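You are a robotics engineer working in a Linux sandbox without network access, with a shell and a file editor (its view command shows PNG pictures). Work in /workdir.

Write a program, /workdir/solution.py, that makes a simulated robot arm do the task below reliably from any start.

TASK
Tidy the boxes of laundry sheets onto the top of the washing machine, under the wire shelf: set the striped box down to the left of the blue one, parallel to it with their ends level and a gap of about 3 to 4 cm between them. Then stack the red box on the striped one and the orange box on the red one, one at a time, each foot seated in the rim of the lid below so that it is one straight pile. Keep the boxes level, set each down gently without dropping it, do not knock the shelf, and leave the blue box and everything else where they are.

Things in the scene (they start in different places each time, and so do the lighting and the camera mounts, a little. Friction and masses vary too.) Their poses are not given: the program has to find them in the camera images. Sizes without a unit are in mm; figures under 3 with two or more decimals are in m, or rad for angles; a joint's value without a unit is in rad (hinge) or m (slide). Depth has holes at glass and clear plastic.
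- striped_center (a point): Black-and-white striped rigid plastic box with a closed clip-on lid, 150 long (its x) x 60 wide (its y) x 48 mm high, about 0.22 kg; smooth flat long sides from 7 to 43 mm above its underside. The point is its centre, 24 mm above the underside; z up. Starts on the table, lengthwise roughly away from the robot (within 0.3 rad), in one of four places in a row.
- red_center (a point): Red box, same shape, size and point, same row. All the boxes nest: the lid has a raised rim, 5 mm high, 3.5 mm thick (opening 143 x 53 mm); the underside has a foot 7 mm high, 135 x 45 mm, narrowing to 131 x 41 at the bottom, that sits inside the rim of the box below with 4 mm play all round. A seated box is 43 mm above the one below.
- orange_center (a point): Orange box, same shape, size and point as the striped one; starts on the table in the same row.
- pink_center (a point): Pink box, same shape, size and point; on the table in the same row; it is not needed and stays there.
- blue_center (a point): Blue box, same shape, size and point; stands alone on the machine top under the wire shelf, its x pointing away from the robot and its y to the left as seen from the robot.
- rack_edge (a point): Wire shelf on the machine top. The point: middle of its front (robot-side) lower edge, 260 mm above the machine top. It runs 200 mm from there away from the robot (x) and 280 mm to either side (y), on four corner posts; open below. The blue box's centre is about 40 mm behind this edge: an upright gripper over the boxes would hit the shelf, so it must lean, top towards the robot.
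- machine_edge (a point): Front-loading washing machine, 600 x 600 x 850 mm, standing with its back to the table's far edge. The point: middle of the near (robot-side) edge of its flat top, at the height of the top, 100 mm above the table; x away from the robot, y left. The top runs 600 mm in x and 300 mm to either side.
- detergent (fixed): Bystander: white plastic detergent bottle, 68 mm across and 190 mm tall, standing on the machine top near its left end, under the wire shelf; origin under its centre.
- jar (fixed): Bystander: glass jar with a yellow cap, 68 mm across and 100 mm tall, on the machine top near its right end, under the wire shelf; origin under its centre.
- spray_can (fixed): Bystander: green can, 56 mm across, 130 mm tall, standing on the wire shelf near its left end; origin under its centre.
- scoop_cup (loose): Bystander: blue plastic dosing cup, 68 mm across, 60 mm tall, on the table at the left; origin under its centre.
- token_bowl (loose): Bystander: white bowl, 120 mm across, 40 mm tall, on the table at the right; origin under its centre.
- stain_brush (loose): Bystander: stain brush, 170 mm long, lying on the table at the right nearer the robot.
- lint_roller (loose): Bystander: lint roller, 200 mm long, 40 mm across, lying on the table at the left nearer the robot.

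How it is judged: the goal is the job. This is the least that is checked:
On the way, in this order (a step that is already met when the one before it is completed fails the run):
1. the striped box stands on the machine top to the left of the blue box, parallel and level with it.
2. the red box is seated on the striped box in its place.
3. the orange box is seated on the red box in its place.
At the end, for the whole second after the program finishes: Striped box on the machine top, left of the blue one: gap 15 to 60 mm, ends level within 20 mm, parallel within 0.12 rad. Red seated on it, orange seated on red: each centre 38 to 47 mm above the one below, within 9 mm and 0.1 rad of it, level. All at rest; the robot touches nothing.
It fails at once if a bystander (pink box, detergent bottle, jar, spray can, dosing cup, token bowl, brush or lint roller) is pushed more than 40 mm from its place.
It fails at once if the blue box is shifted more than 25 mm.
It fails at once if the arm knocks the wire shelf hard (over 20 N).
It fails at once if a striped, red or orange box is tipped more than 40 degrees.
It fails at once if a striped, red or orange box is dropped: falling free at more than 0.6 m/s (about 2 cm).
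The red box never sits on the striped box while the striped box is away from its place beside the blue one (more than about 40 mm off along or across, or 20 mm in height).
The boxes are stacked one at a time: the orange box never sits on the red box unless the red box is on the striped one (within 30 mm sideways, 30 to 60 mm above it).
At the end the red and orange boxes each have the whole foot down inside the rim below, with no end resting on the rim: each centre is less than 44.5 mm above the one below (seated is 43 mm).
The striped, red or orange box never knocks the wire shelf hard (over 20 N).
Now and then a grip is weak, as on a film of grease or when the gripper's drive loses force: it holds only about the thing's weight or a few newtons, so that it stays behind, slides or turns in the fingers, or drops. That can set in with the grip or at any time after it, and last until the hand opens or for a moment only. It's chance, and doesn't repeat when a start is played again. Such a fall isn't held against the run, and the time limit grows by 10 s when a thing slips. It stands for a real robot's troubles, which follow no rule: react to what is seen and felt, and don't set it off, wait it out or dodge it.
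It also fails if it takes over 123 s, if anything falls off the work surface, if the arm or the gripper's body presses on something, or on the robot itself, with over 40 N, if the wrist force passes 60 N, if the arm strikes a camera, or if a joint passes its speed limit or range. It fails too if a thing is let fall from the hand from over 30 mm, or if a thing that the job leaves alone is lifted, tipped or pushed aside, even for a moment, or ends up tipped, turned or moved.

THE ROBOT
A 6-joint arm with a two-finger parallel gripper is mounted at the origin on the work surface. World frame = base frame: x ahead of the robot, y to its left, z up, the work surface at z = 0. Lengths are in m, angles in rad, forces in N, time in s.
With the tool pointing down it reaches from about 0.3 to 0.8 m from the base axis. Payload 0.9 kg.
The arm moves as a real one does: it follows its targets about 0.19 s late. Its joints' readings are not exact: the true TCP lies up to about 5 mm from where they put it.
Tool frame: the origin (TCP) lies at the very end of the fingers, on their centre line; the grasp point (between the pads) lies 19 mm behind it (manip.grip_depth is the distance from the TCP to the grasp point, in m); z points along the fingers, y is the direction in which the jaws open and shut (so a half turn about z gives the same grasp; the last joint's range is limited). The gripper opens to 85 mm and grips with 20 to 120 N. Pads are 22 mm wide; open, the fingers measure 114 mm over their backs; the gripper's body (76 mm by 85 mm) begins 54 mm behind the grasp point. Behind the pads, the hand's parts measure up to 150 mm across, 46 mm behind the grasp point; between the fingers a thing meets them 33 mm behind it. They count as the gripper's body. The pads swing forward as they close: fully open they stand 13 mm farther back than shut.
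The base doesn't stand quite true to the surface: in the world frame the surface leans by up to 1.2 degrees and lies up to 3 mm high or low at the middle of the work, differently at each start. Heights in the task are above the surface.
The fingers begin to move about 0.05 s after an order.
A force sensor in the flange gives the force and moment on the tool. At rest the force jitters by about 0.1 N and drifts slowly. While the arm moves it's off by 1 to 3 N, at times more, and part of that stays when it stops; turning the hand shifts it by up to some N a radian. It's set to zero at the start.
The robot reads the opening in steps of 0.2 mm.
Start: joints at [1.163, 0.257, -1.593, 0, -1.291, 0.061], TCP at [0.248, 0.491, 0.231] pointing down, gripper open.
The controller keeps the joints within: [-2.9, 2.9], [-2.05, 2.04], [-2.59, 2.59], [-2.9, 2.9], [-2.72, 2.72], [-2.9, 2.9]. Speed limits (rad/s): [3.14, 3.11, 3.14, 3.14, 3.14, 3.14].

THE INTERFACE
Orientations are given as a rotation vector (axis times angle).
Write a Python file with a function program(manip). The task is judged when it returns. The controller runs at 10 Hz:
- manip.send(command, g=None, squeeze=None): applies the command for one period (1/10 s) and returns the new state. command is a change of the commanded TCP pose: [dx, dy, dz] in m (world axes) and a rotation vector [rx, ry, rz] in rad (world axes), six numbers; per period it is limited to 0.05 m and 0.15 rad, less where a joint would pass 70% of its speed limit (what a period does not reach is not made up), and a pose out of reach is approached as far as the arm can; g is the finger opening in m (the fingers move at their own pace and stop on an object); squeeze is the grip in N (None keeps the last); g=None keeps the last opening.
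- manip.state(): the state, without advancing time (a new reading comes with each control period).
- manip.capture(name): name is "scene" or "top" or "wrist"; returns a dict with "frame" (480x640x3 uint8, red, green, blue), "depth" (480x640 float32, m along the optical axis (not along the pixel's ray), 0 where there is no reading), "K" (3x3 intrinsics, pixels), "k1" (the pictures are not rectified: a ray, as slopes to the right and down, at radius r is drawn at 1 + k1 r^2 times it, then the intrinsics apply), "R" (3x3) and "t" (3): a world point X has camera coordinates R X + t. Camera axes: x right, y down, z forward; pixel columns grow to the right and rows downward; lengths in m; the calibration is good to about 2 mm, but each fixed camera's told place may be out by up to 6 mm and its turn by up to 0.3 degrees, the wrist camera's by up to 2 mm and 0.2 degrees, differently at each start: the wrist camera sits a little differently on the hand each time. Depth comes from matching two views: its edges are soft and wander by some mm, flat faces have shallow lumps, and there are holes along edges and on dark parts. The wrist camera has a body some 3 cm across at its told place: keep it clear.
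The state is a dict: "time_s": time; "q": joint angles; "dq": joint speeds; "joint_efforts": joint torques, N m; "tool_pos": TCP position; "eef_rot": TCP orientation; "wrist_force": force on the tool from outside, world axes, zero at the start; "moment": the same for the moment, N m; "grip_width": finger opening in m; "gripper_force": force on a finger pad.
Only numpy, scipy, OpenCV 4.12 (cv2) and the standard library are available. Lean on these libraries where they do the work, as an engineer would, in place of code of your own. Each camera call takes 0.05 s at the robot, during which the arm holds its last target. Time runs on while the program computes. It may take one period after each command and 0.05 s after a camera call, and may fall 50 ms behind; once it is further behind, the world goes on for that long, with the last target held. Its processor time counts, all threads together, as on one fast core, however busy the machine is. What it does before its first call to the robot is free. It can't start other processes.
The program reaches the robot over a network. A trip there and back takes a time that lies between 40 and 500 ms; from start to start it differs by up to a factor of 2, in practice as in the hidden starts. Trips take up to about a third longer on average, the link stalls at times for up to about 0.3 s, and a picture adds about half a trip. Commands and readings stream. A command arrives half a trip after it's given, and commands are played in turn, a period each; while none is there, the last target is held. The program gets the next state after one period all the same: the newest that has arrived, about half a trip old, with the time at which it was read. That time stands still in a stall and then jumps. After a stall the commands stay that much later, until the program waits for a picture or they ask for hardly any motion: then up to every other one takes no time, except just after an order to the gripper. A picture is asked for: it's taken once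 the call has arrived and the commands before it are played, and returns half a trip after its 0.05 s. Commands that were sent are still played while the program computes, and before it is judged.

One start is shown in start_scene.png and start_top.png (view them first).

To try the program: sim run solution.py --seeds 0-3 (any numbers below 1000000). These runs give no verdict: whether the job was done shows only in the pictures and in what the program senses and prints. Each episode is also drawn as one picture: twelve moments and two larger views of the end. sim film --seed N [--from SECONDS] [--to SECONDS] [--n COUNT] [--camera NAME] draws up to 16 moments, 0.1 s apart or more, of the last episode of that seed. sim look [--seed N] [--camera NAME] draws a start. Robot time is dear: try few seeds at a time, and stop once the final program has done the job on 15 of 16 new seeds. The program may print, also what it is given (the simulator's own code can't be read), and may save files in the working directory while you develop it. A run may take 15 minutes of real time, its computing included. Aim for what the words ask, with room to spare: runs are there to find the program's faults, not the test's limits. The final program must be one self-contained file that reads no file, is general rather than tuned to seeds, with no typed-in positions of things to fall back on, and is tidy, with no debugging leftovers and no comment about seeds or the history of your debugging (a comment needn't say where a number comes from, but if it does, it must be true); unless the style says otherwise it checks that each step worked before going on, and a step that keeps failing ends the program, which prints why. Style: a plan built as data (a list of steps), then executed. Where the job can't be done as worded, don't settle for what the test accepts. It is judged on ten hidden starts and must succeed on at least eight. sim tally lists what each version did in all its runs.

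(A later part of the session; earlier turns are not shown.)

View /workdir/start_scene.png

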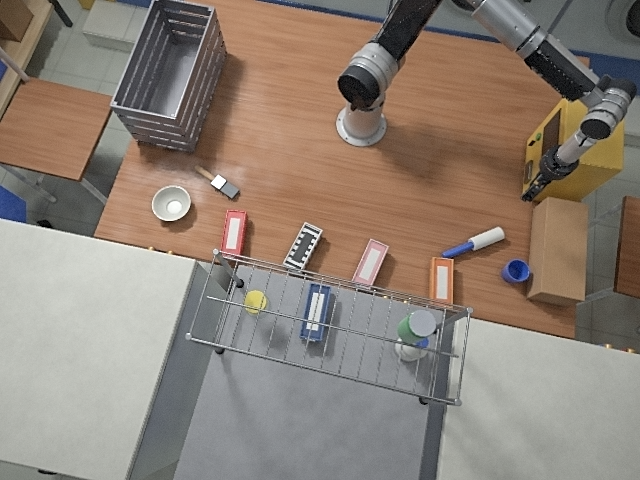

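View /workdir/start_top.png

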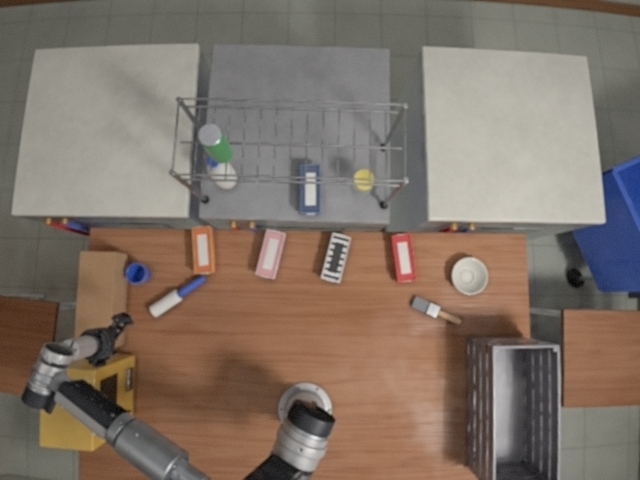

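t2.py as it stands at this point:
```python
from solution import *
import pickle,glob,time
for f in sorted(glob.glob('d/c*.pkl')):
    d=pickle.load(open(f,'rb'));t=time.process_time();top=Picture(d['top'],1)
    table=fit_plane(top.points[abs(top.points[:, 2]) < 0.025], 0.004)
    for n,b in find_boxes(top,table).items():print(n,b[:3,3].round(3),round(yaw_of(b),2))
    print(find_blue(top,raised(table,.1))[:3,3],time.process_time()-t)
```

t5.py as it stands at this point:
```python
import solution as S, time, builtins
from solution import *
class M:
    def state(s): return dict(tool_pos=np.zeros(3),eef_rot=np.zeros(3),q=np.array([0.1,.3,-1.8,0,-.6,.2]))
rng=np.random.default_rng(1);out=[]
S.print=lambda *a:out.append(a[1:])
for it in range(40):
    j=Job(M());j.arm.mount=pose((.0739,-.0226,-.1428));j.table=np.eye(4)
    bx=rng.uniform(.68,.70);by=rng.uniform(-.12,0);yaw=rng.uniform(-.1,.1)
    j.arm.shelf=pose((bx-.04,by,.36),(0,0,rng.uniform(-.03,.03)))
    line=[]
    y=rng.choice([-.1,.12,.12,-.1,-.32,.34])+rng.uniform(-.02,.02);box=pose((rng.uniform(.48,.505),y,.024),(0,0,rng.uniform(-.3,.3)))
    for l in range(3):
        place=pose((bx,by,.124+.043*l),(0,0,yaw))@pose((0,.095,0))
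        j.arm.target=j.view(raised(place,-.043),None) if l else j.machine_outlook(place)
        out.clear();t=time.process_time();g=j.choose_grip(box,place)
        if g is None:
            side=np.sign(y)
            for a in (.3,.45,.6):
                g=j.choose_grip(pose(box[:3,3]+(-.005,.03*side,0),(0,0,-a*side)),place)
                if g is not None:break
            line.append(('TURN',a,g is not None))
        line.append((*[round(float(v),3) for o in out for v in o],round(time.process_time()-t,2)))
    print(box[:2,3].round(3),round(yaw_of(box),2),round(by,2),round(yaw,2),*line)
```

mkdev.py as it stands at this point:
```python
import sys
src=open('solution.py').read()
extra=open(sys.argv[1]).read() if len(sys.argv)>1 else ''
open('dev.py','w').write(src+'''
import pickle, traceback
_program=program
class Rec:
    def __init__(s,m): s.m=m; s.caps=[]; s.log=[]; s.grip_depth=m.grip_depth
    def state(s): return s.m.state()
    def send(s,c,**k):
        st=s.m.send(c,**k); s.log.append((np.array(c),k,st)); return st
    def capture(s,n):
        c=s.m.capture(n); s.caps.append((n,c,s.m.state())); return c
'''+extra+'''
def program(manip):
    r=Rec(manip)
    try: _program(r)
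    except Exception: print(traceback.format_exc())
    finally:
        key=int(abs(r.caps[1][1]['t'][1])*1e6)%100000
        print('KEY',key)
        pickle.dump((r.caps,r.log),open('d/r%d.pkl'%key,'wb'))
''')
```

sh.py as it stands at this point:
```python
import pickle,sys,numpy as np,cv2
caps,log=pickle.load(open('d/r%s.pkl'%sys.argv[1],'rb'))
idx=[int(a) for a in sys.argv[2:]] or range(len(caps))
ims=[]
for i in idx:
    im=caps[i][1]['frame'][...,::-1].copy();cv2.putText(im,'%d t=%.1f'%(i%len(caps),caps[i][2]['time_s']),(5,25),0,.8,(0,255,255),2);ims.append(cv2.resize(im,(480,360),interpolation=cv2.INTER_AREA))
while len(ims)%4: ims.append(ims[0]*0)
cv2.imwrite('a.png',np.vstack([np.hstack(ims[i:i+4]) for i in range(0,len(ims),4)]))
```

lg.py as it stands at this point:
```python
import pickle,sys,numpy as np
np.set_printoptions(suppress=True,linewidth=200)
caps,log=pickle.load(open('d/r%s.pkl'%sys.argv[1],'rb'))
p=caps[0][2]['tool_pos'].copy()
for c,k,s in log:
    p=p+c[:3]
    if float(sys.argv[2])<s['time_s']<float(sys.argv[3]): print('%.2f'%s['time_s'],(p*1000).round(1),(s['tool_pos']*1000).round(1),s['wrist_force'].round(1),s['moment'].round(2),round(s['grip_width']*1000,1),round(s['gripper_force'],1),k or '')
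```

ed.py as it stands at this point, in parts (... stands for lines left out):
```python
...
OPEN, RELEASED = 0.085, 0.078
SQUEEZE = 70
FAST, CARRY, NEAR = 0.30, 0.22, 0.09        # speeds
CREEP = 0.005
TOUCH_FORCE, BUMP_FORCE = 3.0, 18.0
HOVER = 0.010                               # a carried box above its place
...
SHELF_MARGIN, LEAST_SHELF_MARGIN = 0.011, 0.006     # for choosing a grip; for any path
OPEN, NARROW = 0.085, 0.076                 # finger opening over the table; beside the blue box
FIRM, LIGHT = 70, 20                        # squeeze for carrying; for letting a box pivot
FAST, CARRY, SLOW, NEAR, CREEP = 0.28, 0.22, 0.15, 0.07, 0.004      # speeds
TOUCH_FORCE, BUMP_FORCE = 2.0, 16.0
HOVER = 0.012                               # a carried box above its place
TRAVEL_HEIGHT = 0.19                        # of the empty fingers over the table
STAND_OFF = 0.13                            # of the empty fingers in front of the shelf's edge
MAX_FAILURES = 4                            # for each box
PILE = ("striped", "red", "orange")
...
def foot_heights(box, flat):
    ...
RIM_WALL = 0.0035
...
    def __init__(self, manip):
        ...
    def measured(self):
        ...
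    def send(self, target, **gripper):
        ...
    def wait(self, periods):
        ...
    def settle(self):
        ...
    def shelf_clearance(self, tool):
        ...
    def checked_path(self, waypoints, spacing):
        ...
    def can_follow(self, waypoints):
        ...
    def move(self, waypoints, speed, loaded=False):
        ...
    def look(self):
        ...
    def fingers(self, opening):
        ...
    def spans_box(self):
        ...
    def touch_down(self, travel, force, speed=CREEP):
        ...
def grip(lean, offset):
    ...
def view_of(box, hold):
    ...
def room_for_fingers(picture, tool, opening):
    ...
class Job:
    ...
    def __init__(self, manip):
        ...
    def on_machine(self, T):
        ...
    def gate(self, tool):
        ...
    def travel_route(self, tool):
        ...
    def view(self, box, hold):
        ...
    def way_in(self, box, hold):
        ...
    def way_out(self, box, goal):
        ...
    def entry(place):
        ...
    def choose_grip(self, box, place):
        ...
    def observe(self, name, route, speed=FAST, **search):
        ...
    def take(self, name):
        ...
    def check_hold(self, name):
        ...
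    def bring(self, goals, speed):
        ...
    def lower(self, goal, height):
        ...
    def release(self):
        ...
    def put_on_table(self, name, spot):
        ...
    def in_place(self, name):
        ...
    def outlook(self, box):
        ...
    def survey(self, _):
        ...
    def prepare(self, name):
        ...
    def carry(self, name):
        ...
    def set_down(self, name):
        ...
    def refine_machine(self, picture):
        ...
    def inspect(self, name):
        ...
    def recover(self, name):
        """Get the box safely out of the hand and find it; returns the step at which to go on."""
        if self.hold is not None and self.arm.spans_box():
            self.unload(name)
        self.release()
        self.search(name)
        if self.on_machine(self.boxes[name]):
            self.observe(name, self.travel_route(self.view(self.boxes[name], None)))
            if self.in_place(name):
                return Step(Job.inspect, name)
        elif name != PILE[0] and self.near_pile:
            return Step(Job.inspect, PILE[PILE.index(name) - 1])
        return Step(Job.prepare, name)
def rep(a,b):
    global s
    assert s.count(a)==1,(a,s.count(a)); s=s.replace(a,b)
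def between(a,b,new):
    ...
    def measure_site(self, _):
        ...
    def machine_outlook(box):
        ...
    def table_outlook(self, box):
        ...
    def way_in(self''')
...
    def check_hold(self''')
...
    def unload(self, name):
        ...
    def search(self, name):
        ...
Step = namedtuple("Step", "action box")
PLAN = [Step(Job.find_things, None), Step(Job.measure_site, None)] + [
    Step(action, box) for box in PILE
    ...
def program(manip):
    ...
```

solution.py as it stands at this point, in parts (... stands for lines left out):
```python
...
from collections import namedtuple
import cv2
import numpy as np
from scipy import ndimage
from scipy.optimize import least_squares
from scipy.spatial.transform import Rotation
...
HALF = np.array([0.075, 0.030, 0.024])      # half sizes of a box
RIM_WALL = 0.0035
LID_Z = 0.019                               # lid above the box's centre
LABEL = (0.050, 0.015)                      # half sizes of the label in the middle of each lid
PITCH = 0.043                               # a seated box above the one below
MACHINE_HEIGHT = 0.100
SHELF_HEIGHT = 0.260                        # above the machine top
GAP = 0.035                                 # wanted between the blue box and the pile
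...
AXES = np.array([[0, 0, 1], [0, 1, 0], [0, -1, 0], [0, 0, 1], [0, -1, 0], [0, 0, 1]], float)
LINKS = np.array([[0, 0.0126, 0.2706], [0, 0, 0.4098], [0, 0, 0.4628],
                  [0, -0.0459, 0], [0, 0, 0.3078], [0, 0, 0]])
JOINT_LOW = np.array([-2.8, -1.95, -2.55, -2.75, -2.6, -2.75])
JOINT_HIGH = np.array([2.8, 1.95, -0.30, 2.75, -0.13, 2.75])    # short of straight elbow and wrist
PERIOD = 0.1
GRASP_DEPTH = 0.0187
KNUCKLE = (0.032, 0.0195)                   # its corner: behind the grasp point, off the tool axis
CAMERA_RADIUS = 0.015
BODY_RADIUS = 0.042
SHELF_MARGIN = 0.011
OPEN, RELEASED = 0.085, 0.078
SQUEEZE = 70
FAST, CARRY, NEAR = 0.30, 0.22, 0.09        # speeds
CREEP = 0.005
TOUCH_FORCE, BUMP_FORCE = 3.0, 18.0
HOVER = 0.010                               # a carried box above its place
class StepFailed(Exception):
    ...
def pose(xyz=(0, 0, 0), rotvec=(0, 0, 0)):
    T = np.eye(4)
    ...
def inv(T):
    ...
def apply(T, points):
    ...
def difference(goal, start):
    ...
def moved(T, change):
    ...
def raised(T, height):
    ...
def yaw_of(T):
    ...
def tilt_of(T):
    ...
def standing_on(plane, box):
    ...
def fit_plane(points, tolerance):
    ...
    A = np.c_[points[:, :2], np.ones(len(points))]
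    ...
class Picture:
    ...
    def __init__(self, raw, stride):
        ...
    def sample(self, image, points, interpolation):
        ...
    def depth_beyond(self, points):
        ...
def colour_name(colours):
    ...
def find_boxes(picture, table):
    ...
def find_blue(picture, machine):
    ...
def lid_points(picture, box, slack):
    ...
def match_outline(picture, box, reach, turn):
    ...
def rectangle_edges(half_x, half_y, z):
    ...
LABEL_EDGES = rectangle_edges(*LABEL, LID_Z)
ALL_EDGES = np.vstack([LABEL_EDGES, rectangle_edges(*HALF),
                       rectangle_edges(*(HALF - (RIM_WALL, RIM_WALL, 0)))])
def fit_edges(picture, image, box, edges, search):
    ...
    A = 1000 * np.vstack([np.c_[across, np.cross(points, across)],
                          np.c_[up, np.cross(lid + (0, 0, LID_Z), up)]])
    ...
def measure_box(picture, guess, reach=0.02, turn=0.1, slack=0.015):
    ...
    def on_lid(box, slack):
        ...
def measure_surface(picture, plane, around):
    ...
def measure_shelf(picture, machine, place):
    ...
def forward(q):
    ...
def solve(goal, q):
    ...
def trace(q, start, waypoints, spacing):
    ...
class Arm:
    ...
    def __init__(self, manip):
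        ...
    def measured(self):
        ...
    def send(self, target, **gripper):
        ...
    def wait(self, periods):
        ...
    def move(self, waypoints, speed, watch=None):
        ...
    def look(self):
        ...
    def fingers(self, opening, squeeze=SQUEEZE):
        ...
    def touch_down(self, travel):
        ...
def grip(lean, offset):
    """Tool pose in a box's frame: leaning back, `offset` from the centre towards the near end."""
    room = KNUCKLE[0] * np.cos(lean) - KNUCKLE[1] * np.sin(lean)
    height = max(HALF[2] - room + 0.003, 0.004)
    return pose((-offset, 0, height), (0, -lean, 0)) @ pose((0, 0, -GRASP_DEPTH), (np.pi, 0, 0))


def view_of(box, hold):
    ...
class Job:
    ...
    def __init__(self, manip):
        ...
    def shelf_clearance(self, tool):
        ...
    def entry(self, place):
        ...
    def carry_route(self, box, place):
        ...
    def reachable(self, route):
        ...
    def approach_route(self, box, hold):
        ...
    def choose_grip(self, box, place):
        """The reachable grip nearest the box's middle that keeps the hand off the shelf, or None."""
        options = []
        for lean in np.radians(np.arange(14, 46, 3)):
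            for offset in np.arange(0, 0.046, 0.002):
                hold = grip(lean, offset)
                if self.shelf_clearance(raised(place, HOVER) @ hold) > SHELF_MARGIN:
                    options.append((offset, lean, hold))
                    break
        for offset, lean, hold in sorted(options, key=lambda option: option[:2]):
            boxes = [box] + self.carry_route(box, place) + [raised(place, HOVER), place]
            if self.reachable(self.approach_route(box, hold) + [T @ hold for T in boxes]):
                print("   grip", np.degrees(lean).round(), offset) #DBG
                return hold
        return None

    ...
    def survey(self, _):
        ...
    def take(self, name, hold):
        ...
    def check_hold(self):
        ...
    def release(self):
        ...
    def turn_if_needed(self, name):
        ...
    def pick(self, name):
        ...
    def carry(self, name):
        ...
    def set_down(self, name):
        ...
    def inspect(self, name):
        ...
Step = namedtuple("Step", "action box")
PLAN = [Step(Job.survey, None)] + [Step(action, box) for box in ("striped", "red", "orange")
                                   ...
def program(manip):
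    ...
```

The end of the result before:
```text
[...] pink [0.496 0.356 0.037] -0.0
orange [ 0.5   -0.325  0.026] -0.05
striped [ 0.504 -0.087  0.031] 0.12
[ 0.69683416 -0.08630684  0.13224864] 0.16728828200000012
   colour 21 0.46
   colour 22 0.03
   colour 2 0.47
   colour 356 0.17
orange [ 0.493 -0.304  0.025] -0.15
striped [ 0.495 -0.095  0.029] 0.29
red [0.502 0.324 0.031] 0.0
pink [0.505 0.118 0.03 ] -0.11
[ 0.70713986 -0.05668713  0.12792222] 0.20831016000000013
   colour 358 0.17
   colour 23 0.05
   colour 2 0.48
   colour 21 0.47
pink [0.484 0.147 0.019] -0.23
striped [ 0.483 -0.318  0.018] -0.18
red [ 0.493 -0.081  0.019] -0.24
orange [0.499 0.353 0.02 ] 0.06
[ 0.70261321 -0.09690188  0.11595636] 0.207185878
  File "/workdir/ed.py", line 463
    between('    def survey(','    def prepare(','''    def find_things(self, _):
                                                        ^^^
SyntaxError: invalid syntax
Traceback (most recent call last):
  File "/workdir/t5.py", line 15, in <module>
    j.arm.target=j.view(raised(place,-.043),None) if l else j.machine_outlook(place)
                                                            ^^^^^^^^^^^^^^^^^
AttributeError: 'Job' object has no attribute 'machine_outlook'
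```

```bash
cd /workdir; sed -i "s/^def rep(a,b):/'''\ndef rep(a,b):/" ed.py; python3 ed.py && python3 t2.py | grep -v colour && python3 t5.py
```

```text
red [0.497 0.085 0.034] 0.14
pink [0.496 0.356 0.037] -0.0
orange [ 0.5   -0.325  0.026] -0.05
striped [ 0.504 -0.087  0.031] 0.12
[ 0.69683416 -0.08630684  0.13224864] 0.22461651300000007
orange [ 0.493 -0.304  0.025] -0.15
striped [ 0.495 -0.095  0.029] 0.29
red [0.502 0.324 0.031] 0.0
pink [0.505 0.118 0.03 ] -0.11
[ 0.70713986 -0.05668713  0.12792222] 0.2559070160000001
pink [0.484 0.147 0.019] -0.23
striped [ 0.483 -0.318  0.018] -0.18
red [ 0.493 -0.081  0.019] -0.24
orange [0.499 0.353 0.02 ] 0.06
[ 0.70261321 -0.09690188  0.11595636] 0.24088168600000004
[0.501 0.117] -0.05 -0.01 -0.07 (29.0, 0.0, 0.05) (32.0, 0.006, 0.03) ('TURN', 0.6, False) (0.07,)
[0.5   0.113] -0.12 -0.12 0.05 (26.0, 0.0, 0.02) (32.0, 0.0, 0.02) (41.0, 0.036, 0.04)
[ 0.487 -0.09 ] -0.01 -0.1 -0.02 (26.0, 0.0, 0.02) (32.0, 0.0, 0.02) (44.0, 0.034, 0.03)
[0.484 0.111] 0.28 -0.0 0.04 (26.0, 0.0, 0.02) (26.0, 0.01, 0.03) ('TURN', 0.3, True) (44.0, 0.03, 0.06)
[0.481 0.137] 0.02 -0.11 0.02 (26.0, 0.0, 0.02) (32.0, 0.0, 0.03) ('TURN', 0.3, True) (44.0, 0.032, 0.06)
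[ 0.487 -0.096] 0.2 -0.11 0.03 (26.0, 0.0, 0.02) (32.0, 0.0, 0.02) (44.0, 0.034, 0.03)
[ 0.5   -0.093] -0.19 -0.06 0.05 (23.0, 0.0, 0.02) (26.0, 0.008, 0.04) ('TURN', 0.3, True) (44.0, 0.026, 0.07)
[ 0.502 -0.306] -0.02 -0.1 -0.08 (29.0, 0.0, 0.02) (32.0, 0.008, 0.03) ('TURN', 0.6, False) (0.07,)
[0.485 0.111] 0.08 -0.12 0.03 (26.0, 0.0, 0.02) (26.0, 0.014, 0.04) ('TURN', 0.3, True) (44.0, 0.032, 0.06)
[0.491 0.356] 0.05 -0.0 -0.07 (26.0, 0.0, 0.02) (32.0, 0.004, 0.03) (44.0, 0.042, 0.04)
[0.486 0.126] 0.16 -0.04 0.08 (23.0, 0.0, 0.02) (26.0, 0.008, 0.04) ('TURN', 0.3, True) (44.0, 0.026, 0.06)
[0.489 0.327] -0.11 -0.02 -0.09 (29.0, 0.0, 0.02) (32.0, 0.008, 0.03) ('TURN', 0.6, False) (0.07,)
[ 0.483 -0.103] 0.08 -0.1 -0.02 (26.0, 0.0, 0.02) (32.0, 0.0, 0.03) (44.0, 0.032, 0.03)
[0.496 0.135] 0.19 -0.03 0.03 (26.0, 0.0, 0.02) (26.0, 0.012, 0.04) ('TURN', 0.3, True) (44.0, 0.03, 0.06)
[ 0.482 -0.11 ] -0.15 -0.05 -0.06 (26.0, 0.002, 0.06) (26.0, 0.024, 0.04) ('TURN', 0.3, True) (44.0, 0.044, 0.06)
[0.497 0.117] -0.03 -0.04 -0.07 (26.0, 0.0, 0.02) (32.0, 0.004, 0.03) ('TURN', 0.3, True) (44.0, 0.042, 0.05)
[0.483 0.115] -0.18 -0.02 0.05 (23.0, 0.0, 0.02) (29.0, 0.0, 0.02) (38.0, 0.042, 0.04)
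[0.499 0.139] 0.17 -0.08 -0.04 (26.0, 0.0, 0.02) (26.0, 0.018, 0.04) ('TURN', 0.3, True) (44.0, 0.038, 0.06)
[0.492 0.103] -0.17 -0.05 0.08 (23.0, 0.0, 0.02) (29.0, 0.0, 0.02) (38.0, 0.04, 0.04)
[ 0.493 -0.089] -0.21 -0.06 0.06 (23.0, 0.0, 0.02) (26.0, 0.008, 0.04) ('TURN', 0.3, True) (44.0, 0.026, 0.07)
[ 0.485 -0.311] -0.06 -0.07 -0.04 (26.0, 0.0, 0.02) (32.0, 0.002, 0.03) (44.0, 0.042, 0.04)
[ 0.497 -0.095] 0.01 -0.02 -0.02 (26.0, 0.0, 0.02) (32.0, 0.002, 0.03) (44.0, 0.04, 0.04)
[ 0.489 -0.09 ] 0.08 -0.07 0.09 (23.0, 0.0, 0.02) (29.0, 0.0, 0.02) (44.0, 0.022, 0.03)
[0.504 0.34 ] -0.13 -0.07 0.0 (26.0, 0.0, 0.02) (32.0, 0.0, 0.03) (44.0, 0.03, 0.04)
[0.505 0.112] -0.14 -0.07 -0.06 (29.0, 0.0, 0.02) (32.0, 0.004, 0.03) ('TURN', 0.3, True) (44.0, 0.044, 0.06)
[ 0.499 -0.105] -0.28 -0.05 0.06 (23.0, 0.0, 0.02) (26.0, 0.01, 0.04) ('TURN', 0.3, True) (44.0, 0.028, 0.07)
[0.49  0.122] 0.17 -0.08 -0.0 (26.0, 0.0, 0.02) (26.0, 0.014, 0.04) ('TURN', 0.3, True) (44.0, 0.032, 0.06)
[0.5   0.112] -0.15 -0.02 0.05 (26.0, 0.0, 0.02) (32.0, 0.0, 0.02) (44.0, 0.03, 0.03)
[ 0.481 -0.096] -0.19 -0.0 0.01 (26.0, 0.0, 0.02) (23.0, 0.024, 0.06) ('TURN', 0.3, True) (44.0, 0.034, 0.07)
[ 0.493 -0.114] -0.21 -0.05 -0.07 (26.0, 0.004, 0.06) (26.0, 0.024, 0.05) ('TURN', 0.6, False) (0.07,)
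[0.493 0.108] -0.03 -0.09 -0.07 (26.0, 0.0, 0.02) (32.0, 0.002, 0.03) ('TURN', 0.3, True) (44.0, 0.04, 0.06)
[0.503 0.134] -0.29 -0.01 0.06 (23.0, 0.0, 0.02) (32.0, 0.0, 0.02) (44.0, 0.028, 0.03)
[ 0.487 -0.109] -0.24 -0.08 -0.08 (26.0, 0.002, 0.07) (23.0, 0.032, 0.06) ('TURN', 0.3, True) (44.0, 0.044, 0.06)
[0.497 0.117] -0.21 -0.04 0.02 (23.0, 0.0, 0.02) (32.0, 0.0, 0.02) (44.0, 0.028, 0.03)
[0.502 0.119] -0.11 -0.12 -0.08 (26.0, 0.0, 0.02) (32.0, 0.004, 0.03) ('TURN', 0.3, True) (44.0, 0.042, 0.06)
[0.499 0.139] -0.1 -0.02 -0.09 (26.0, 0.0, 0.02) (32.0, 0.002, 0.03) ('TURN', 0.3, True) (44.0, 0.042, 0.06)
[0.503 0.103] 0.07 -0.07 -0.03 (26.0, 0.0, 0.02) (26.0, 0.02, 0.04) ('TURN', 0.3, True) (44.0, 0.04, 0.06)
[0.495 0.125] -0.28 -0.11 -0.01 (26.0, 0.0, 0.02) (32.0, 0.0, 0.03) (44.0, 0.032, 0.03)
[ 0.481 -0.113] -0.26 -0.03 0.08 (23.0, 0.0, 0.02) (26.0, 0.008, 0.04) ('TURN', 0.3, True) (44.0, 0.026, 0.07)
[ 0.482 -0.31 ] -0.2 -0.04 0.09 (23.0, 0.0, 0.02) (29.0, 0.0, 0.03) (44.0, 0.022, 0.04)
```

```bash
cd /workdir; python3 - <<'E'
s=open('solution.py').read()
s=s.replace('''    room = KNUCKLE[0] * np.cos(lean) - KNUCKLE[1] * np.sin(lean)
    height = max(HALF[2] - room + 0.003, 0.004)
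''','''    over_lid = KNUCKLE[0] * np.cos(lean) - KNUCKLE[1] * np.sin(lean)
    over_end = (KNUCKLE[0] - (HALF[0] - offset) * np.sin(lean)) / np.cos(lean)
    height = max(HALF[2] - max(over_lid, over_end) + 0.003, 0.004)      # as deep as the knuckles allow
''').replace("np.arange(0, 0.046, 0.002)","np.arange(0, 0.055, 0.002)").replace("np.arange(14, 46, 3)","np.arange(14, 48, 3)")
open('solution.py','w').write(s)
E
sed -i 's/range(40)/range(300)/' t5.py; python3 t5.py > o.txt; grep -c TURN o.txt; grep False o.txt; python3 mkdev.py; sim run dev.py --seeds 0-1
```

```text
110
seed 0: ran (73.1 s, 0.89 s of it while the program computed)
  peaks (forces smoothed over 0.04 s; joint_speed as a share of its limit): {'wrist_N': 12.45, 'joint_speed': 0.41}
  printed:
    find_things None 0.0
       t=0.7 lag [-0.1 -0.2 -0.2 -0.4  0.2  0.1] q [ 1.16  0.26 -1.59  0.   -1.29  0.06] 0.002
       colour 21 0.46
       colour 36 0.04
       colour 2 0.46
       colour 356 0.17
    measure_site None 1.7
       t=5.6 lag [-0.1 -0.3 -0.5  0.   0.9 -0. ] q [ 0.02 -0.17 -1.89 -0.01 -0.8   0.02] 0.001
       fit 50 156 [690.6 -61.6 122.2] [ 0.003  0.012 -0.099]
       shelf [ 0.0398 -0.127  -0.2357] -0.019196158693555686
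    prepare striped 5.6
       grip 29.0 0.0
    take striped 5.6
       t=8.9 lag [-0.1 -0.2 -0.5 -0.3  1.   0. ] q [-0.32  0.14 -2.18  0.66 -0.48 -1.15] 0.0
       fit 34 133 [482.6 -98.1  24.6] [0.022 0.012 0.274]
       width 0.059006 76.95687711238861 [ 2.9 -2.4  1.7]
       t=12.5 lag [-0.4  0.2 -0.4 -0.2  1.3  1. ] q [-0.33  0.24 -2.18  0.78 -0.42 -1.27] 0.002
       fit 36 115 [483.7 -99.   36.5] [0.024 0.012 0.275]
       slip [-0.6  0.9  0.4 -2.  -1.4 -2.1] 0.059006 77 [ 2.7 -2.3  0.4] clear 223.7
    carry striped 12.5
       t=15.3 lag [ 0.7  0.4 -0.9 -0.2  1.4  0. ] q [ 0.24  0.05 -2.19 -0.36 -0.45  0.63] 0.007
       fit 36 113 [528.1  49.5 143.2] [ 0.006  0.008 -0.1  ]
       slip [-0.6  1.   0.5  0.  -1.3 -1.1] 0.059006 77 [ 3.4 -4.7  0.9] clear 120.7
    set_down striped 15.3
       t=17.6 lag [ 0.1 -0.4 -0.9  0.1  1.6 -0.3] q [ 0.14  0.43 -1.72 -0.22 -0.51  0.41] 0.003
       fit 36 112 [699.9  33.3 135.5] [ 0.009  0.01  -0.098]
       slip [-0.5  1.   0.5 -0.8 -2.8 -1.7] 0.059006 77 [ 3.3 -4.4 -0.3] clear 21.4
       error [-0.3  0.5 10.3] 0.001 [10.2 10.3 10.3 10.3]
       touch at 2.0 of 9.0 [0.7 1.  1.1 0.5 0.9 2.6] 3.5
       t=20.6 lag [-1.2 -0.1  0.7  0.2  4.1 -0.2] q [ 0.14  0.44 -1.73 -0.23 -0.49  0.42] 0.001
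       fit 36 110 [701.1  33.  126. ] [ 0.007  0.009 -0.098]
       slip [-0.4  1.   0.5  0.4 -6.1 -2.4] 0.059187000000000003 78 [ 2.8 -2.8 10.5] clear 26.8
       error [1.1 0.2 0.8] 0.001 [0.8 0.7 0.9 0.8]
    inspect striped 21.1
       t=25.3 lag [-0.1 -0.2 -0.5  0.1  1.   0. ] q [ 0.15  0.33 -1.77 -0.22 -0.56  0.4 ] 0.001
       fit 48 141 [700.5  33.1 125.3] [ 0.017  0.011 -0.096]
       error [0.5 0.2 0. ] 0.002 [-0.   0.4 -0.3  0.1]
    prepare red 25.3
       grip 32.0 0.004
    take red 25.3
       t=29.6 lag [-0.1 -0.2 -0.5  0.   1.   0.1] q [ 0.82  0.33 -2.09 -0.92 -0.51  1.63] 0.001
       fit 44 162 [496.1 317.6  29.7] [ 0.007  0.006 -0.061]
       width 0.059006 77.7771645784378 [ 1.8 -3.8 14.1]
       t=33.5 lag [ 0.2  0.4  0.3  0.9 -0.   0.2] q [ 0.78  0.41 -2.09 -1.05 -0.47  1.77] 0.002
       fit 36 122 [496.1 316.3  40.8] [ 0.011  0.012 -0.058]
       slip [-0.3  0.8  0.6 -5.1 -6.  -2.9] 0.059006 76 [ 3.8 -3.7  1. ] clear 223.9
    carry red 33.5
       t=36.4 lag [-0.2 -1.4 -1.1  0.6  0.4  0.6] q [ 0.26 -0.05 -2.19 -0.38 -0.51  0.64] 0.012
       fit 36 127 [529.5  51.  189.1] [ 0.003  0.008 -0.098]
       slip [-0.3  0.9  0.6 -0.7 -3.9 -2.1] 0.059006 76 [ 3.4 -3.4  0.9] clear 116.8
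    set_down red 36.4
       t=38.8 lag [ 0.  -0.4 -0.9 -0.1  2.  -0.3] q [ 0.15  0.34 -1.74 -0.24 -0.53  0.43] 0.003
       fit 36 122 [700.5  33.5 181.2] [ 0.011  0.009 -0.096]
       slip [-0.3  0.8  0.6 -4.1 -4.8 -2.5] 0.059006 76 [ 3.8 -4.2  1.3] clear 10.2
       error [-0.2  0.6 12.9] 0.001 [12.8 12.9 12.9 13. ]
       touch at 6.3 of 13.0 [1.6 1.4 1.7 1.4 1.2 2. ] 3.9
       t=42.9 lag [-1.1 -0.5  0.7  0.4  4.1 -1.2] q [ 0.15  0.36 -1.76 -0.27 -0.5   0.45] 0.001
       fit 36 124 [701.6  33.5 168.7] [ 0.005  0.013 -0.095]
       slip [ -0.2   0.9   0.7  -1.2 -11.3  -2.7] 0.059006 77 [ 2.6 -2.7 10.4] clear 18.1
       error [1.  0.5 0.4] 0.001 [0.7 0.5 0.3 0.2]
    inspect red 43.4
       t=47.5 lag [-0.1 -0.3 -0.5  0.1  1.   0. ] q [ 0.18  0.15 -1.98 -0.5  -0.37  0.68] 0.001
       fit 71 179 [701.2  33.3 167.4] [ 0.011  0.011 -0.092]
       error [ 0.6  0.3 -0.8] 0.005 [-0.8 -0.7 -0.9 -0.8]
    prepare orange 47.5
       grip 47.0 0.036000000000000004
    take orange 47.5
       t=52.4 lag [-0.1 -0.2 -0.5  0.1  1.   0. ] q [-0.88  0.23 -2.2   1.47 -0.53 -2.02] 0.001
       fit 58 179 [ 491.6 -305.2   21.8] [ 0.019  0.006 -0.101]
       width 0.058644 77.89229571819305 [ 3.  -4.3  4.3]
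       t=56.0 lag [-0.4  0.3 -0.6  0.4  1.6  0.5] q [-0.89  0.36 -2.16  1.58 -0.55 -2.18] 0.003
       fit 48 164 [ 492.7 -306.4   34. ] [ 0.02   0.008 -0.099]
       slip [-0.8  0.8  0.3 -1.3 -3.2 -2.5] 0.058644 78 [ 2.9 -4.4  1.7] clear 268.4
    carry orange 56.0
       t=60.3 lag [ 0.4  0.3 -0.5 -0.8  1.6  0.5] q [ 0.31 -0.3  -2.42 -0.88 -0.37  1.13] 0.005
       fit 48 164 [529.1  49.1 230.8] [ 0.009  0.007 -0.093]
       slip [-0.8  0.8  0.3 -1.4 -2.1 -2.3] 0.058644 78 [ 3.3 -4.1  1.8] clear 176.2
    set_down orange 60.3
       t=62.6 lag [ 0.2 -0.4 -0.9  0.5  1.4 -0.4] q [ 0.16  0.14 -2.03 -0.83 -0.25  0.99] 0.003
       fit 48 159 [700.6  34.1 223.2] [ 0.009  0.009 -0.091]
       slip [-0.8  0.9  0.4 -2.8 -2.9 -2.7] 0.058644 78 [ 2.2 -4.   2.2] clear 13.5
       error [-0.4  0.5 12.8] 0.001 [12.7 12.8 12.8 12.9]
       touch at 6.8 of 13.0 [1.9 2.4 2.5 2.6 2.3 3.3] 4.3
       t=67.0 lag [-1.2 -0.7  0.7 -0.5  2.8 -4.7] q [ 0.16  0.16 -2.05 -0.93 -0.22  1.09] 0.005
       fit 48 157 [701.9  34.5 210.6] [ 0.008  0.009 -0.087]
       slip [-0.7  0.9  0.3 -2.8 -5.  -2.5] 0.058644 79 [ 4.8 -4.1 15.7] clear 12.5
       error [1.  0.9 0.2] 0.005 [0.1 0.2 0.2 0.3]
    inspect orange 67.5
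       t=71.5 lag [-0.1 -0.2 -0.5  0.1  0.9  0. ] q [ 0.18  0.1  -1.92 -0.39 -0.46  0.56] 0.001
       fit 54 143 [700.4  34.4 210.2] [ 0.015  0.013 -0.087]
       error [-0.4  0.7 -0.2] 0.005 [-0.2  0.1 -0.6 -0.3]
    Done: the three boxes are piled beside the blue one.
    KEY 54374
seed 1: ran (72.16 s, 0.88 s of it while the program computed)
  peaks (forces smoothed over 0.04 s; joint_speed as a share of its limit): {'wrist_N': 9.23, 'joint_speed': 0.41}
  printed:
    find_things None 0.0
       t=0.7 lag [ 0. -0. -0. -0. -0. -0.] q [ 1.16  0.26 -1.59  0.   -1.29  0.06] 0.001
       colour 26 0.06
       colour 358 0.16
       colour 2 0.47
       colour 21 0.47
    measure_site None 1.8
       t=5.9 lag [-0.1 -0.3 -0.6  0.   1.1 -0.1] q [-0.09 -0.17 -1.88  0.07 -0.82 -0.12] 0.0
       fit 44 146 [ 693.8 -106.8  117.3] [-0.013  0.028  0.024]
       shelf [ 0.0398 -0.0831 -0.2353] 0.017790981314522496
    prepare striped 5.9
       grip 26.0 0.0
    take striped 5.9
       t=9.7 lag [ 0.2  0.2 -0.6  0.2  1.1  1. ] q [-0.63  0.31 -2.    0.41 -0.46 -0.76] 0.005
       fit 48 156 [ 481.2 -325.8   23.5] [ 0.004  0.028 -0.122]
       width 0.059187000000000003 79.18082803487778 [-5.5 -0.2 -0.5]
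       t=13.2 lag [ 0.2  0.3 -0.2 -0.1  1.   1.4] q [-0.65  0.41 -1.94  0.49 -0.47 -0.93] 0.002
       fit 36 116 [ 481.4 -325.1   35.1] [ 0.006  0.03  -0.12 ]
       slip [-0.3 -1.1  0.6 -1.1 -4.  -3.6] 0.059187000000000003 79 [-5.1  0.1 -3.7] clear 220.3
    carry striped 13.2
       t=16.2 lag [-0.4  0.6 -2.8 -0.1  4.2  1.1] q [ 0.04  0.05 -2.14 -0.03 -0.51  0.04] 0.015
       fit 36 116 [520.  -16.5 141.7] [-0.001  0.022  0.023]
       slip [-0.3 -1.2  0.6 -3.9 -3.9 -3.4] 0.059187000000000003 79 [-5.5 -0.5 -3.6] clear 123.3
    set_down striped 16.2
       t=18.6 lag [ 0.  -0.5 -1.   0.8  1.8 -1.1] q [ 0.04  0.44 -1.68 -0.03 -0.59  0.03] 0.002
       fit 36 116 [691.5 -11.3 129.2] [-0.006  0.025  0.025]
       slip [-0.3 -1.1  0.7 -2.6 -4.5 -3.2] 0.059187000000000003 79 [-5.3 -0.2 -3.4] clear 19.2
       error [-0.4  0.4 10.3] 0.001 [10.2 10.2 10.4 10.3]
       touch at 1.8 of 9.0 [-4.  -3.2 -4.  -3.7 -3.7 -2.1] -1.1
       t=21.8 lag [-1.2 -0.4  0.7 -0.2  4.2 -0.2] q [ 0.04  0.45 -1.69 -0.02 -0.56  0.03] 0.001
       fit 36 122 [692.7 -11.4 119.8] [-0.002  0.028  0.024]
       slip [ -0.2  -1.2   0.7  -5.3 -10.6  -3.6] 0.059187000000000003 80 [-5.4 -0.5  8.3] clear 23.8
       error [1.1 0.4 1. ] 0.001 [1.  1.1 0.8 0.9]
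    inspect striped 22.2
       t=26.5 lag [-0.1 -0.3 -0.6  0.   1.2 -0.1] q [ 0.04  0.32 -1.77 -0.01 -0.56  0.02] 0.001
       fit 48 152 [692.1 -11.4 119. ] [0.004 0.028 0.027]
       error [0.5 0.4 0.1] 0.003 [ 0.1  0.4 -0.2  0.1]
    prepare red 26.5
       grip 26.0 0.014
    take red 26.5
       t=29.9 lag [-0.2 -0.3 -0.6  0.2  1.1 -0. ] q [-0.05  0.09 -2.33 -0.26 -0.29  0.41] 0.001
       fit 48 173 [493.9 -93.5  22.8] [-0.005  0.027 -0.214]
       width 0.059187000000000003 78.75352084636688 [-5.2  0.4  3.5]
       t=33.6 lag [ 0.7  0.5  0.2  0.2 -0.2  1.5] q [-0.09  0.21 -2.3  -0.29 -0.21  0.4 ] 0.005
       fit 36 136 [493.8 -93.2  34.1] [-0.004  0.034 -0.219]
       slip [-0.3 -1.   0.5 -0.6 -7.4  3.8] 0.059187000000000003 78 [-6.   0.7 -3.4] clear 218.9
    carry red 33.6
       t=35.8 lag [ 0.1  0.3 -1.  -0.   1.5  1.3] q [ 0.04 -0.05 -2.13 -0.01 -0.63  0.01] 0.003
       fit 36 141 [520.2 -16.2 185.5] [-0.003  0.024  0.026]
       slip [-0.4 -1.   0.5 -2.6 -6.8  3.5] 0.059187000000000003 78 [-4.7 -0.5 -2.6] clear 124.9
    set_down red 35.8
       t=38.2 lag [-0.  -1.8 -1.  -1.3  2.1 -1.3] q [ 0.03  0.36 -1.69 -0.01 -0.66  0.01] 0.007
       fit 36 140 [692.   -9.7 174.9] [-0.007  0.023  0.028]
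       slip [-0.3 -0.9  0.5  0.9 -5.6  3.5] 0.059187000000000003 78 [-5.1  0.1 -3.2] clear 14.0
       error [-0.4  1.7 12.9] 0.001 [12.8 12.7 13.2 13.1]
       touch at 6.3 of 13.0 [-2.6 -2.5 -2.5 -2.4 -2.8 -2.3] 0.3
       t=42.4 lag [-1.4 -0.4  0.6 -0.1  4.8 -0.2] q [ 0.03  0.37 -1.7  -0.01 -0.64  0.01] 0.001
       fit 36 138 [693.4 -11.  162.6] [-0.003  0.027  0.027]
       slip [ -0.2  -1.    0.6  -0.4 -11.2   3.6] 0.059187000000000003 79 [-5.2 -0.3  9. ] clear 18.2
       error [1.3 0.4 0.6] 0.0 [0.6 0.7 0.5 0.6]
    inspect red 42.9
       t=47.1 lag [-0.1 -0.3 -0.6  0.   1.2 -0.1] q [ 0.04  0.15 -1.93 -0.02 -0.37  0.03] 0.001
       fit 61 177 [692.7 -11.  161.1] [-0.005  0.029  0.027]
       error [ 0.7  0.4 -0.8] 0.0 [-0.7 -0.7 -1.  -1. ]
    prepare orange 47.1
       grip 47.0 0.024
    take orange 47.1
       t=51.8 lag [-0.2 -0.3 -0.6 -0.1  1.2  0. ] q [ 0.87  0.34 -2.25 -1.7  -0.54  2.33] 0.001
       fit 50 168 [505.2 340.6  23.2] [-0.005  0.021  0.232]
       width 0.058644 79.30993616580963 [-4.7 -0.7 -2. ]
       t=55.6 lag [-0.5 -0.1 -0.4 -0.1  1.3  0.4] q [ 0.7   0.38 -2.28 -2.22 -0.42  2.6 ] 0.002
       fit 48 148 [505.5 341.7  34.7] [-0.002  0.023  0.231]
       slip [-0.1 -1.   0.9 -3.4 -2.8  1.2] 0.058644 79 [-4.1 -0.4 -4. ] clear 249.7
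    carry orange 55.6
       t=59.4 lag [ 0.4 -1.7 -1.  -0.1  2.8 -2.5] q [ 0.04 -0.31 -2.36 -0.05 -0.29  0.05] 0.007
       fit 48 144 [519.4 -14.2 227.8] [-0.007  0.024  0.029]
       slip [-0.1 -1.   0.8 -1.2 -3.4  1.1] 0.058644 79 [-5.1  0.1 -3.6] clear 174.6
    set_down orange 59.4
       t=61.7 lag [-0.2 -0.3 -1.2 -0.1  2.8 -0.1] q [ 0.03  0.15 -1.96 -0.04 -0.23  0.04] 0.008
       fit 48 145 [691.8 -10.9 217.4] [-0.003  0.024  0.027]
       slip [-0.  -1.   0.8 -2.5 -3.9  1.1] 0.058644 79 [-5.6 -0.5 -3.7] clear 13.6
       error [-0.2  0.3 13.3] 0.0 [13.1 13.1 13.4 13.5]
       touch at 6.6 of 13.0 [-2.8 -2.8 -3.  -2.9 -2.8 -2.1] -0.7
       t=66.0 lag [-1.2 -0.4  0.6 -0.   4.8 -0.2] q [ 0.04  0.17 -1.97 -0.05 -0.2   0.05] 0.002
       fit 48 144 [692.8 -10.8 204.2] [-0.003  0.025  0.027]
       slip [-0.  -1.1  1.  -4.5 -7.8  1.2] 0.058644 80 [-4.6  0.   6.9] clear 12.6
       error [1.2 0.4 0.1] 0.0 [0.  0.1 0.1 0.2]
    inspect orange 66.5
       t=70.6 lag [-0.1 -0.3 -0.6 -0.   1.2 -0. ] q [ 0.04  0.1  -1.89 -0.02 -0.46  0.02] 0.001
       fit 31 147 [691.6 -11.4 204. ] [-0.01   0.028  0.029]
       error [-0.1 -0.1 -0.1] 0.002 [ 0.1 -0.1 -0.2 -0.4]
    Done: the three boxes are piled beside the blue one.
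    KEY 52292
seed 0 drawn, picture: /workdir/pics/film_7_0.png
seed 1 drawn, picture: /workdir/pics/film_7_1.png
2 run
```

View /workdir/pics/film_7_0.png

```bash
cd /workdir; python3 sh.py 54374 9 11 12 13 14 16 17 18 19 20; python3 lg.py 54374 65 68
```

View /workdir/a.png

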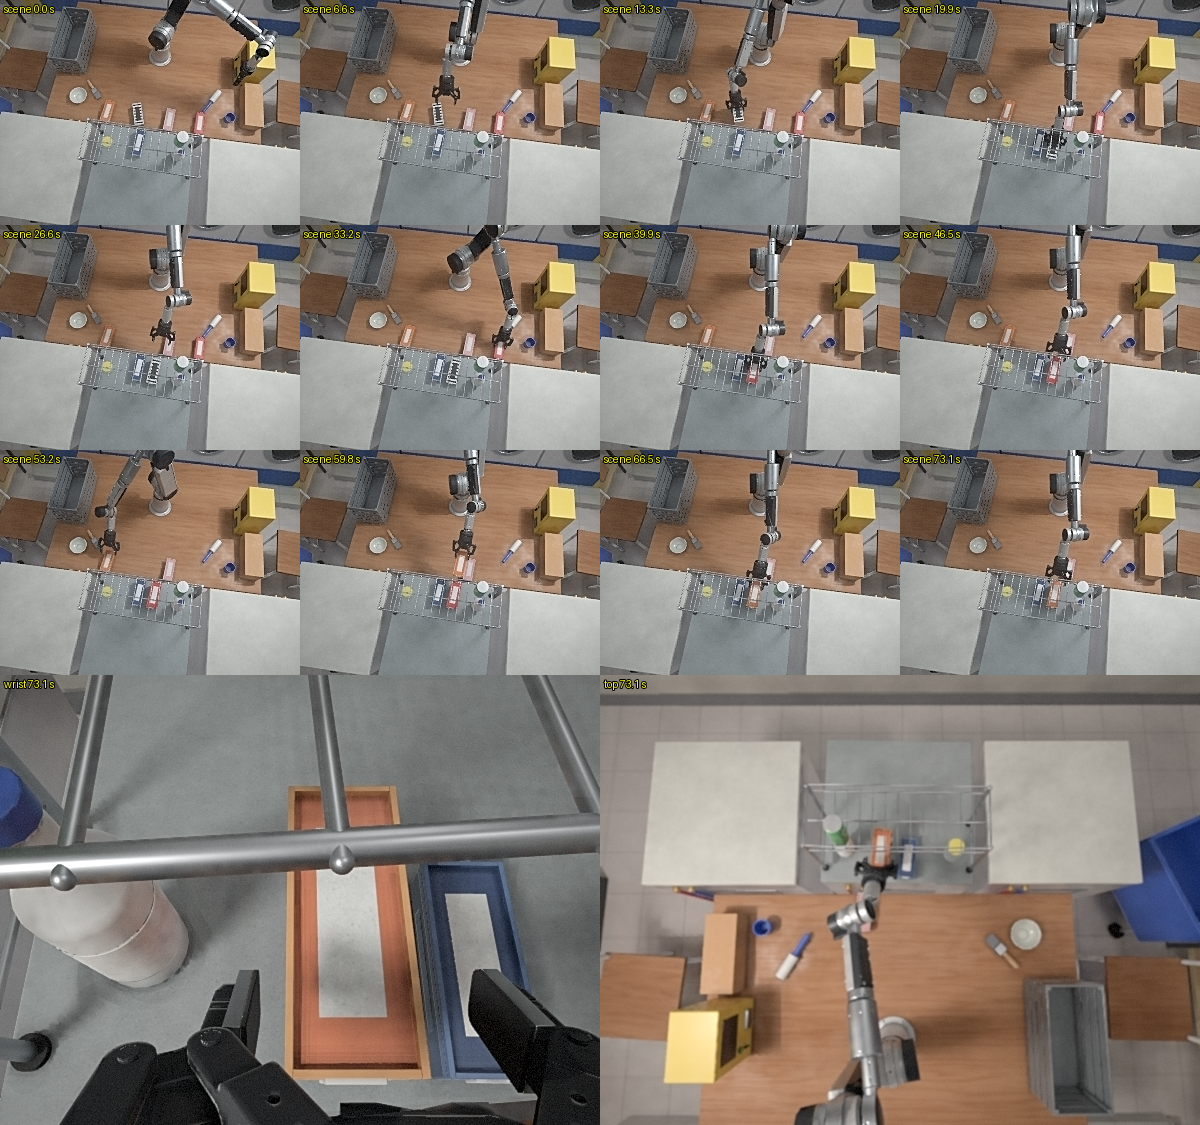

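```text
65.10 [678.   36.8 219. ] [678.   36.8 221.1] [ 2.9 -4.1  1.9] [ 0.02  0.64 -0.15] 58.6 77.9 
65.18 [678.   36.8 218.6] [678.   36.8 220.8] [ 2.9 -4.1  2.3] [ 0.01  0.66 -0.13] 58.6 77.9 
65.29 [678.   36.8 218.2] [678.   36.9 220.4] [ 3.2 -4.1  2.1] [ 0.02  0.64 -0.11] 58.6 77.9 
65.38 [678.   36.8 217.8] [678.   36.8 220. ] [ 3.  -3.7  2.4] [ 0.01  0.63 -0.11] 58.6 77.9 
65.44 [678.   36.8 217.4] [678.1  36.8 219.8] [ 3.  -4.   1.9] [ 0.01  0.63 -0.11] 58.6 77.9 
65.55 [678.   36.8 217. ] [678.1  36.8 219.4] [ 3.1 -3.9  2.4] [ 0.03  0.65 -0.12] 58.6 77.9 
65.57 [678.   36.8 216.6] [678.   36.8 219.2] [ 2.9 -3.9  2.5] [ 0.01  0.65 -0.12] 58.6 77.9 
65.78 [678.   36.8 216.2] [678.1  36.8 218.4] [ 3.2 -4.2  2.6] [ 0.03  0.64 -0.12] 58.6 77.9 
65.88 [678.   36.8 215.8] [678.   36.8 218. ] [ 3.  -4.4  2.3] [ 0.02  0.64 -0.16] 58.6 77.9 
65.99 [678.   36.8 215.4] [678.2  36.9 218. ] [ 2.9 -4.5  3.3] [ 0.02  0.56 -0.16] 58.6 77.9 
66.07 [678.   36.8 215. ] [678.3  36.9 218. ] [ 2.7 -4.6  4.3] [-0.    0.49 -0.16] 58.6 78.1 
66.19 [678.   36.8 218.7] [678.5  37.  218. ] [ 2.4 -4.5  6.2] [ 0.03  0.35 -0.14] 58.6 78.4 
66.27 [678.   36.8 218.7] [678.6  37.  217.9] [ 1.4 -4.6  8. ] [ 0.03  0.25 -0.14] 58.6 78.5 
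66.40 [678.   36.8 218.7] [678.9  37.1 217.9] [ 0.9 -4.4 10.9] [ 0.05 -0.01 -0.17] 58.6 78.9 
66.50 [678.   36.8 218.7] [679.1  37.2 217.9] [ 1.  -4.8 11.8] [ 0.04 -0.1  -0.14] 58.6 79.0 
66.59 [678.   36.8 218.7] [679.2  37.3 217.9] [ 1.4 -4.4 11.9] [ 0.07 -0.18 -0.14] 58.6 79.0 
67.12 [678.   36.8 218.7] [679.1  37.3 217.8] [ 5.4 -4.4 15.7] [ 0.07 -1.23 -0.19] 58.6 79.0 {'g': 0.076, 'squeeze': 70}
67.21 [678.   36.8 218.7] [679.1  37.3 217.8] [ 5.1 -4.3 15.6] [ 0.07 -1.22 -0.18] 58.6 79.0 
67.33 [678.   36.8 218.7] [679.1  37.3 217.8] [ 4.9 -4.1 15.7] [ 0.06 -1.24 -0.19] 58.6 79.0 
67.42 [678.   36.8 218.7] [678.2  36.1 216.8] [ 3.3 -4.1  4.1] [-0.01  0.3  -0.14] 70.4 0.0 
67.53 [678.   36.8 218.7] [678.   35.8 216.6] [ 3.2 -3.9  4.2] [-0.01  0.29 -0.12] 76.0 0.0 
67.59 [674.3  37.1 218.7] [677.9  35.6 216.5] [ 3.1 -3.7  4.1] [-0.    0.28 -0.12] 76.0 0.0 
67.73 [663.1  38.3 218.7] [677.7  35.5 216.7] [ 3.1 -4.2  3.9] [-0.01  0.28 -0.13] 76.0 0.0 
67.83 [648.2  39.8 218.7] [677.7  36.  217.5] [ 3.4 -3.9  4.2] [-0.01  0.3  -0.12] 76.0 0.0 
67.92 [633.2  41.2 218.7] [677.7  36.4 218.5] [ 3.  -4.1  4.3] [-0.04  0.27 -0.13] 76.0 0.0
```

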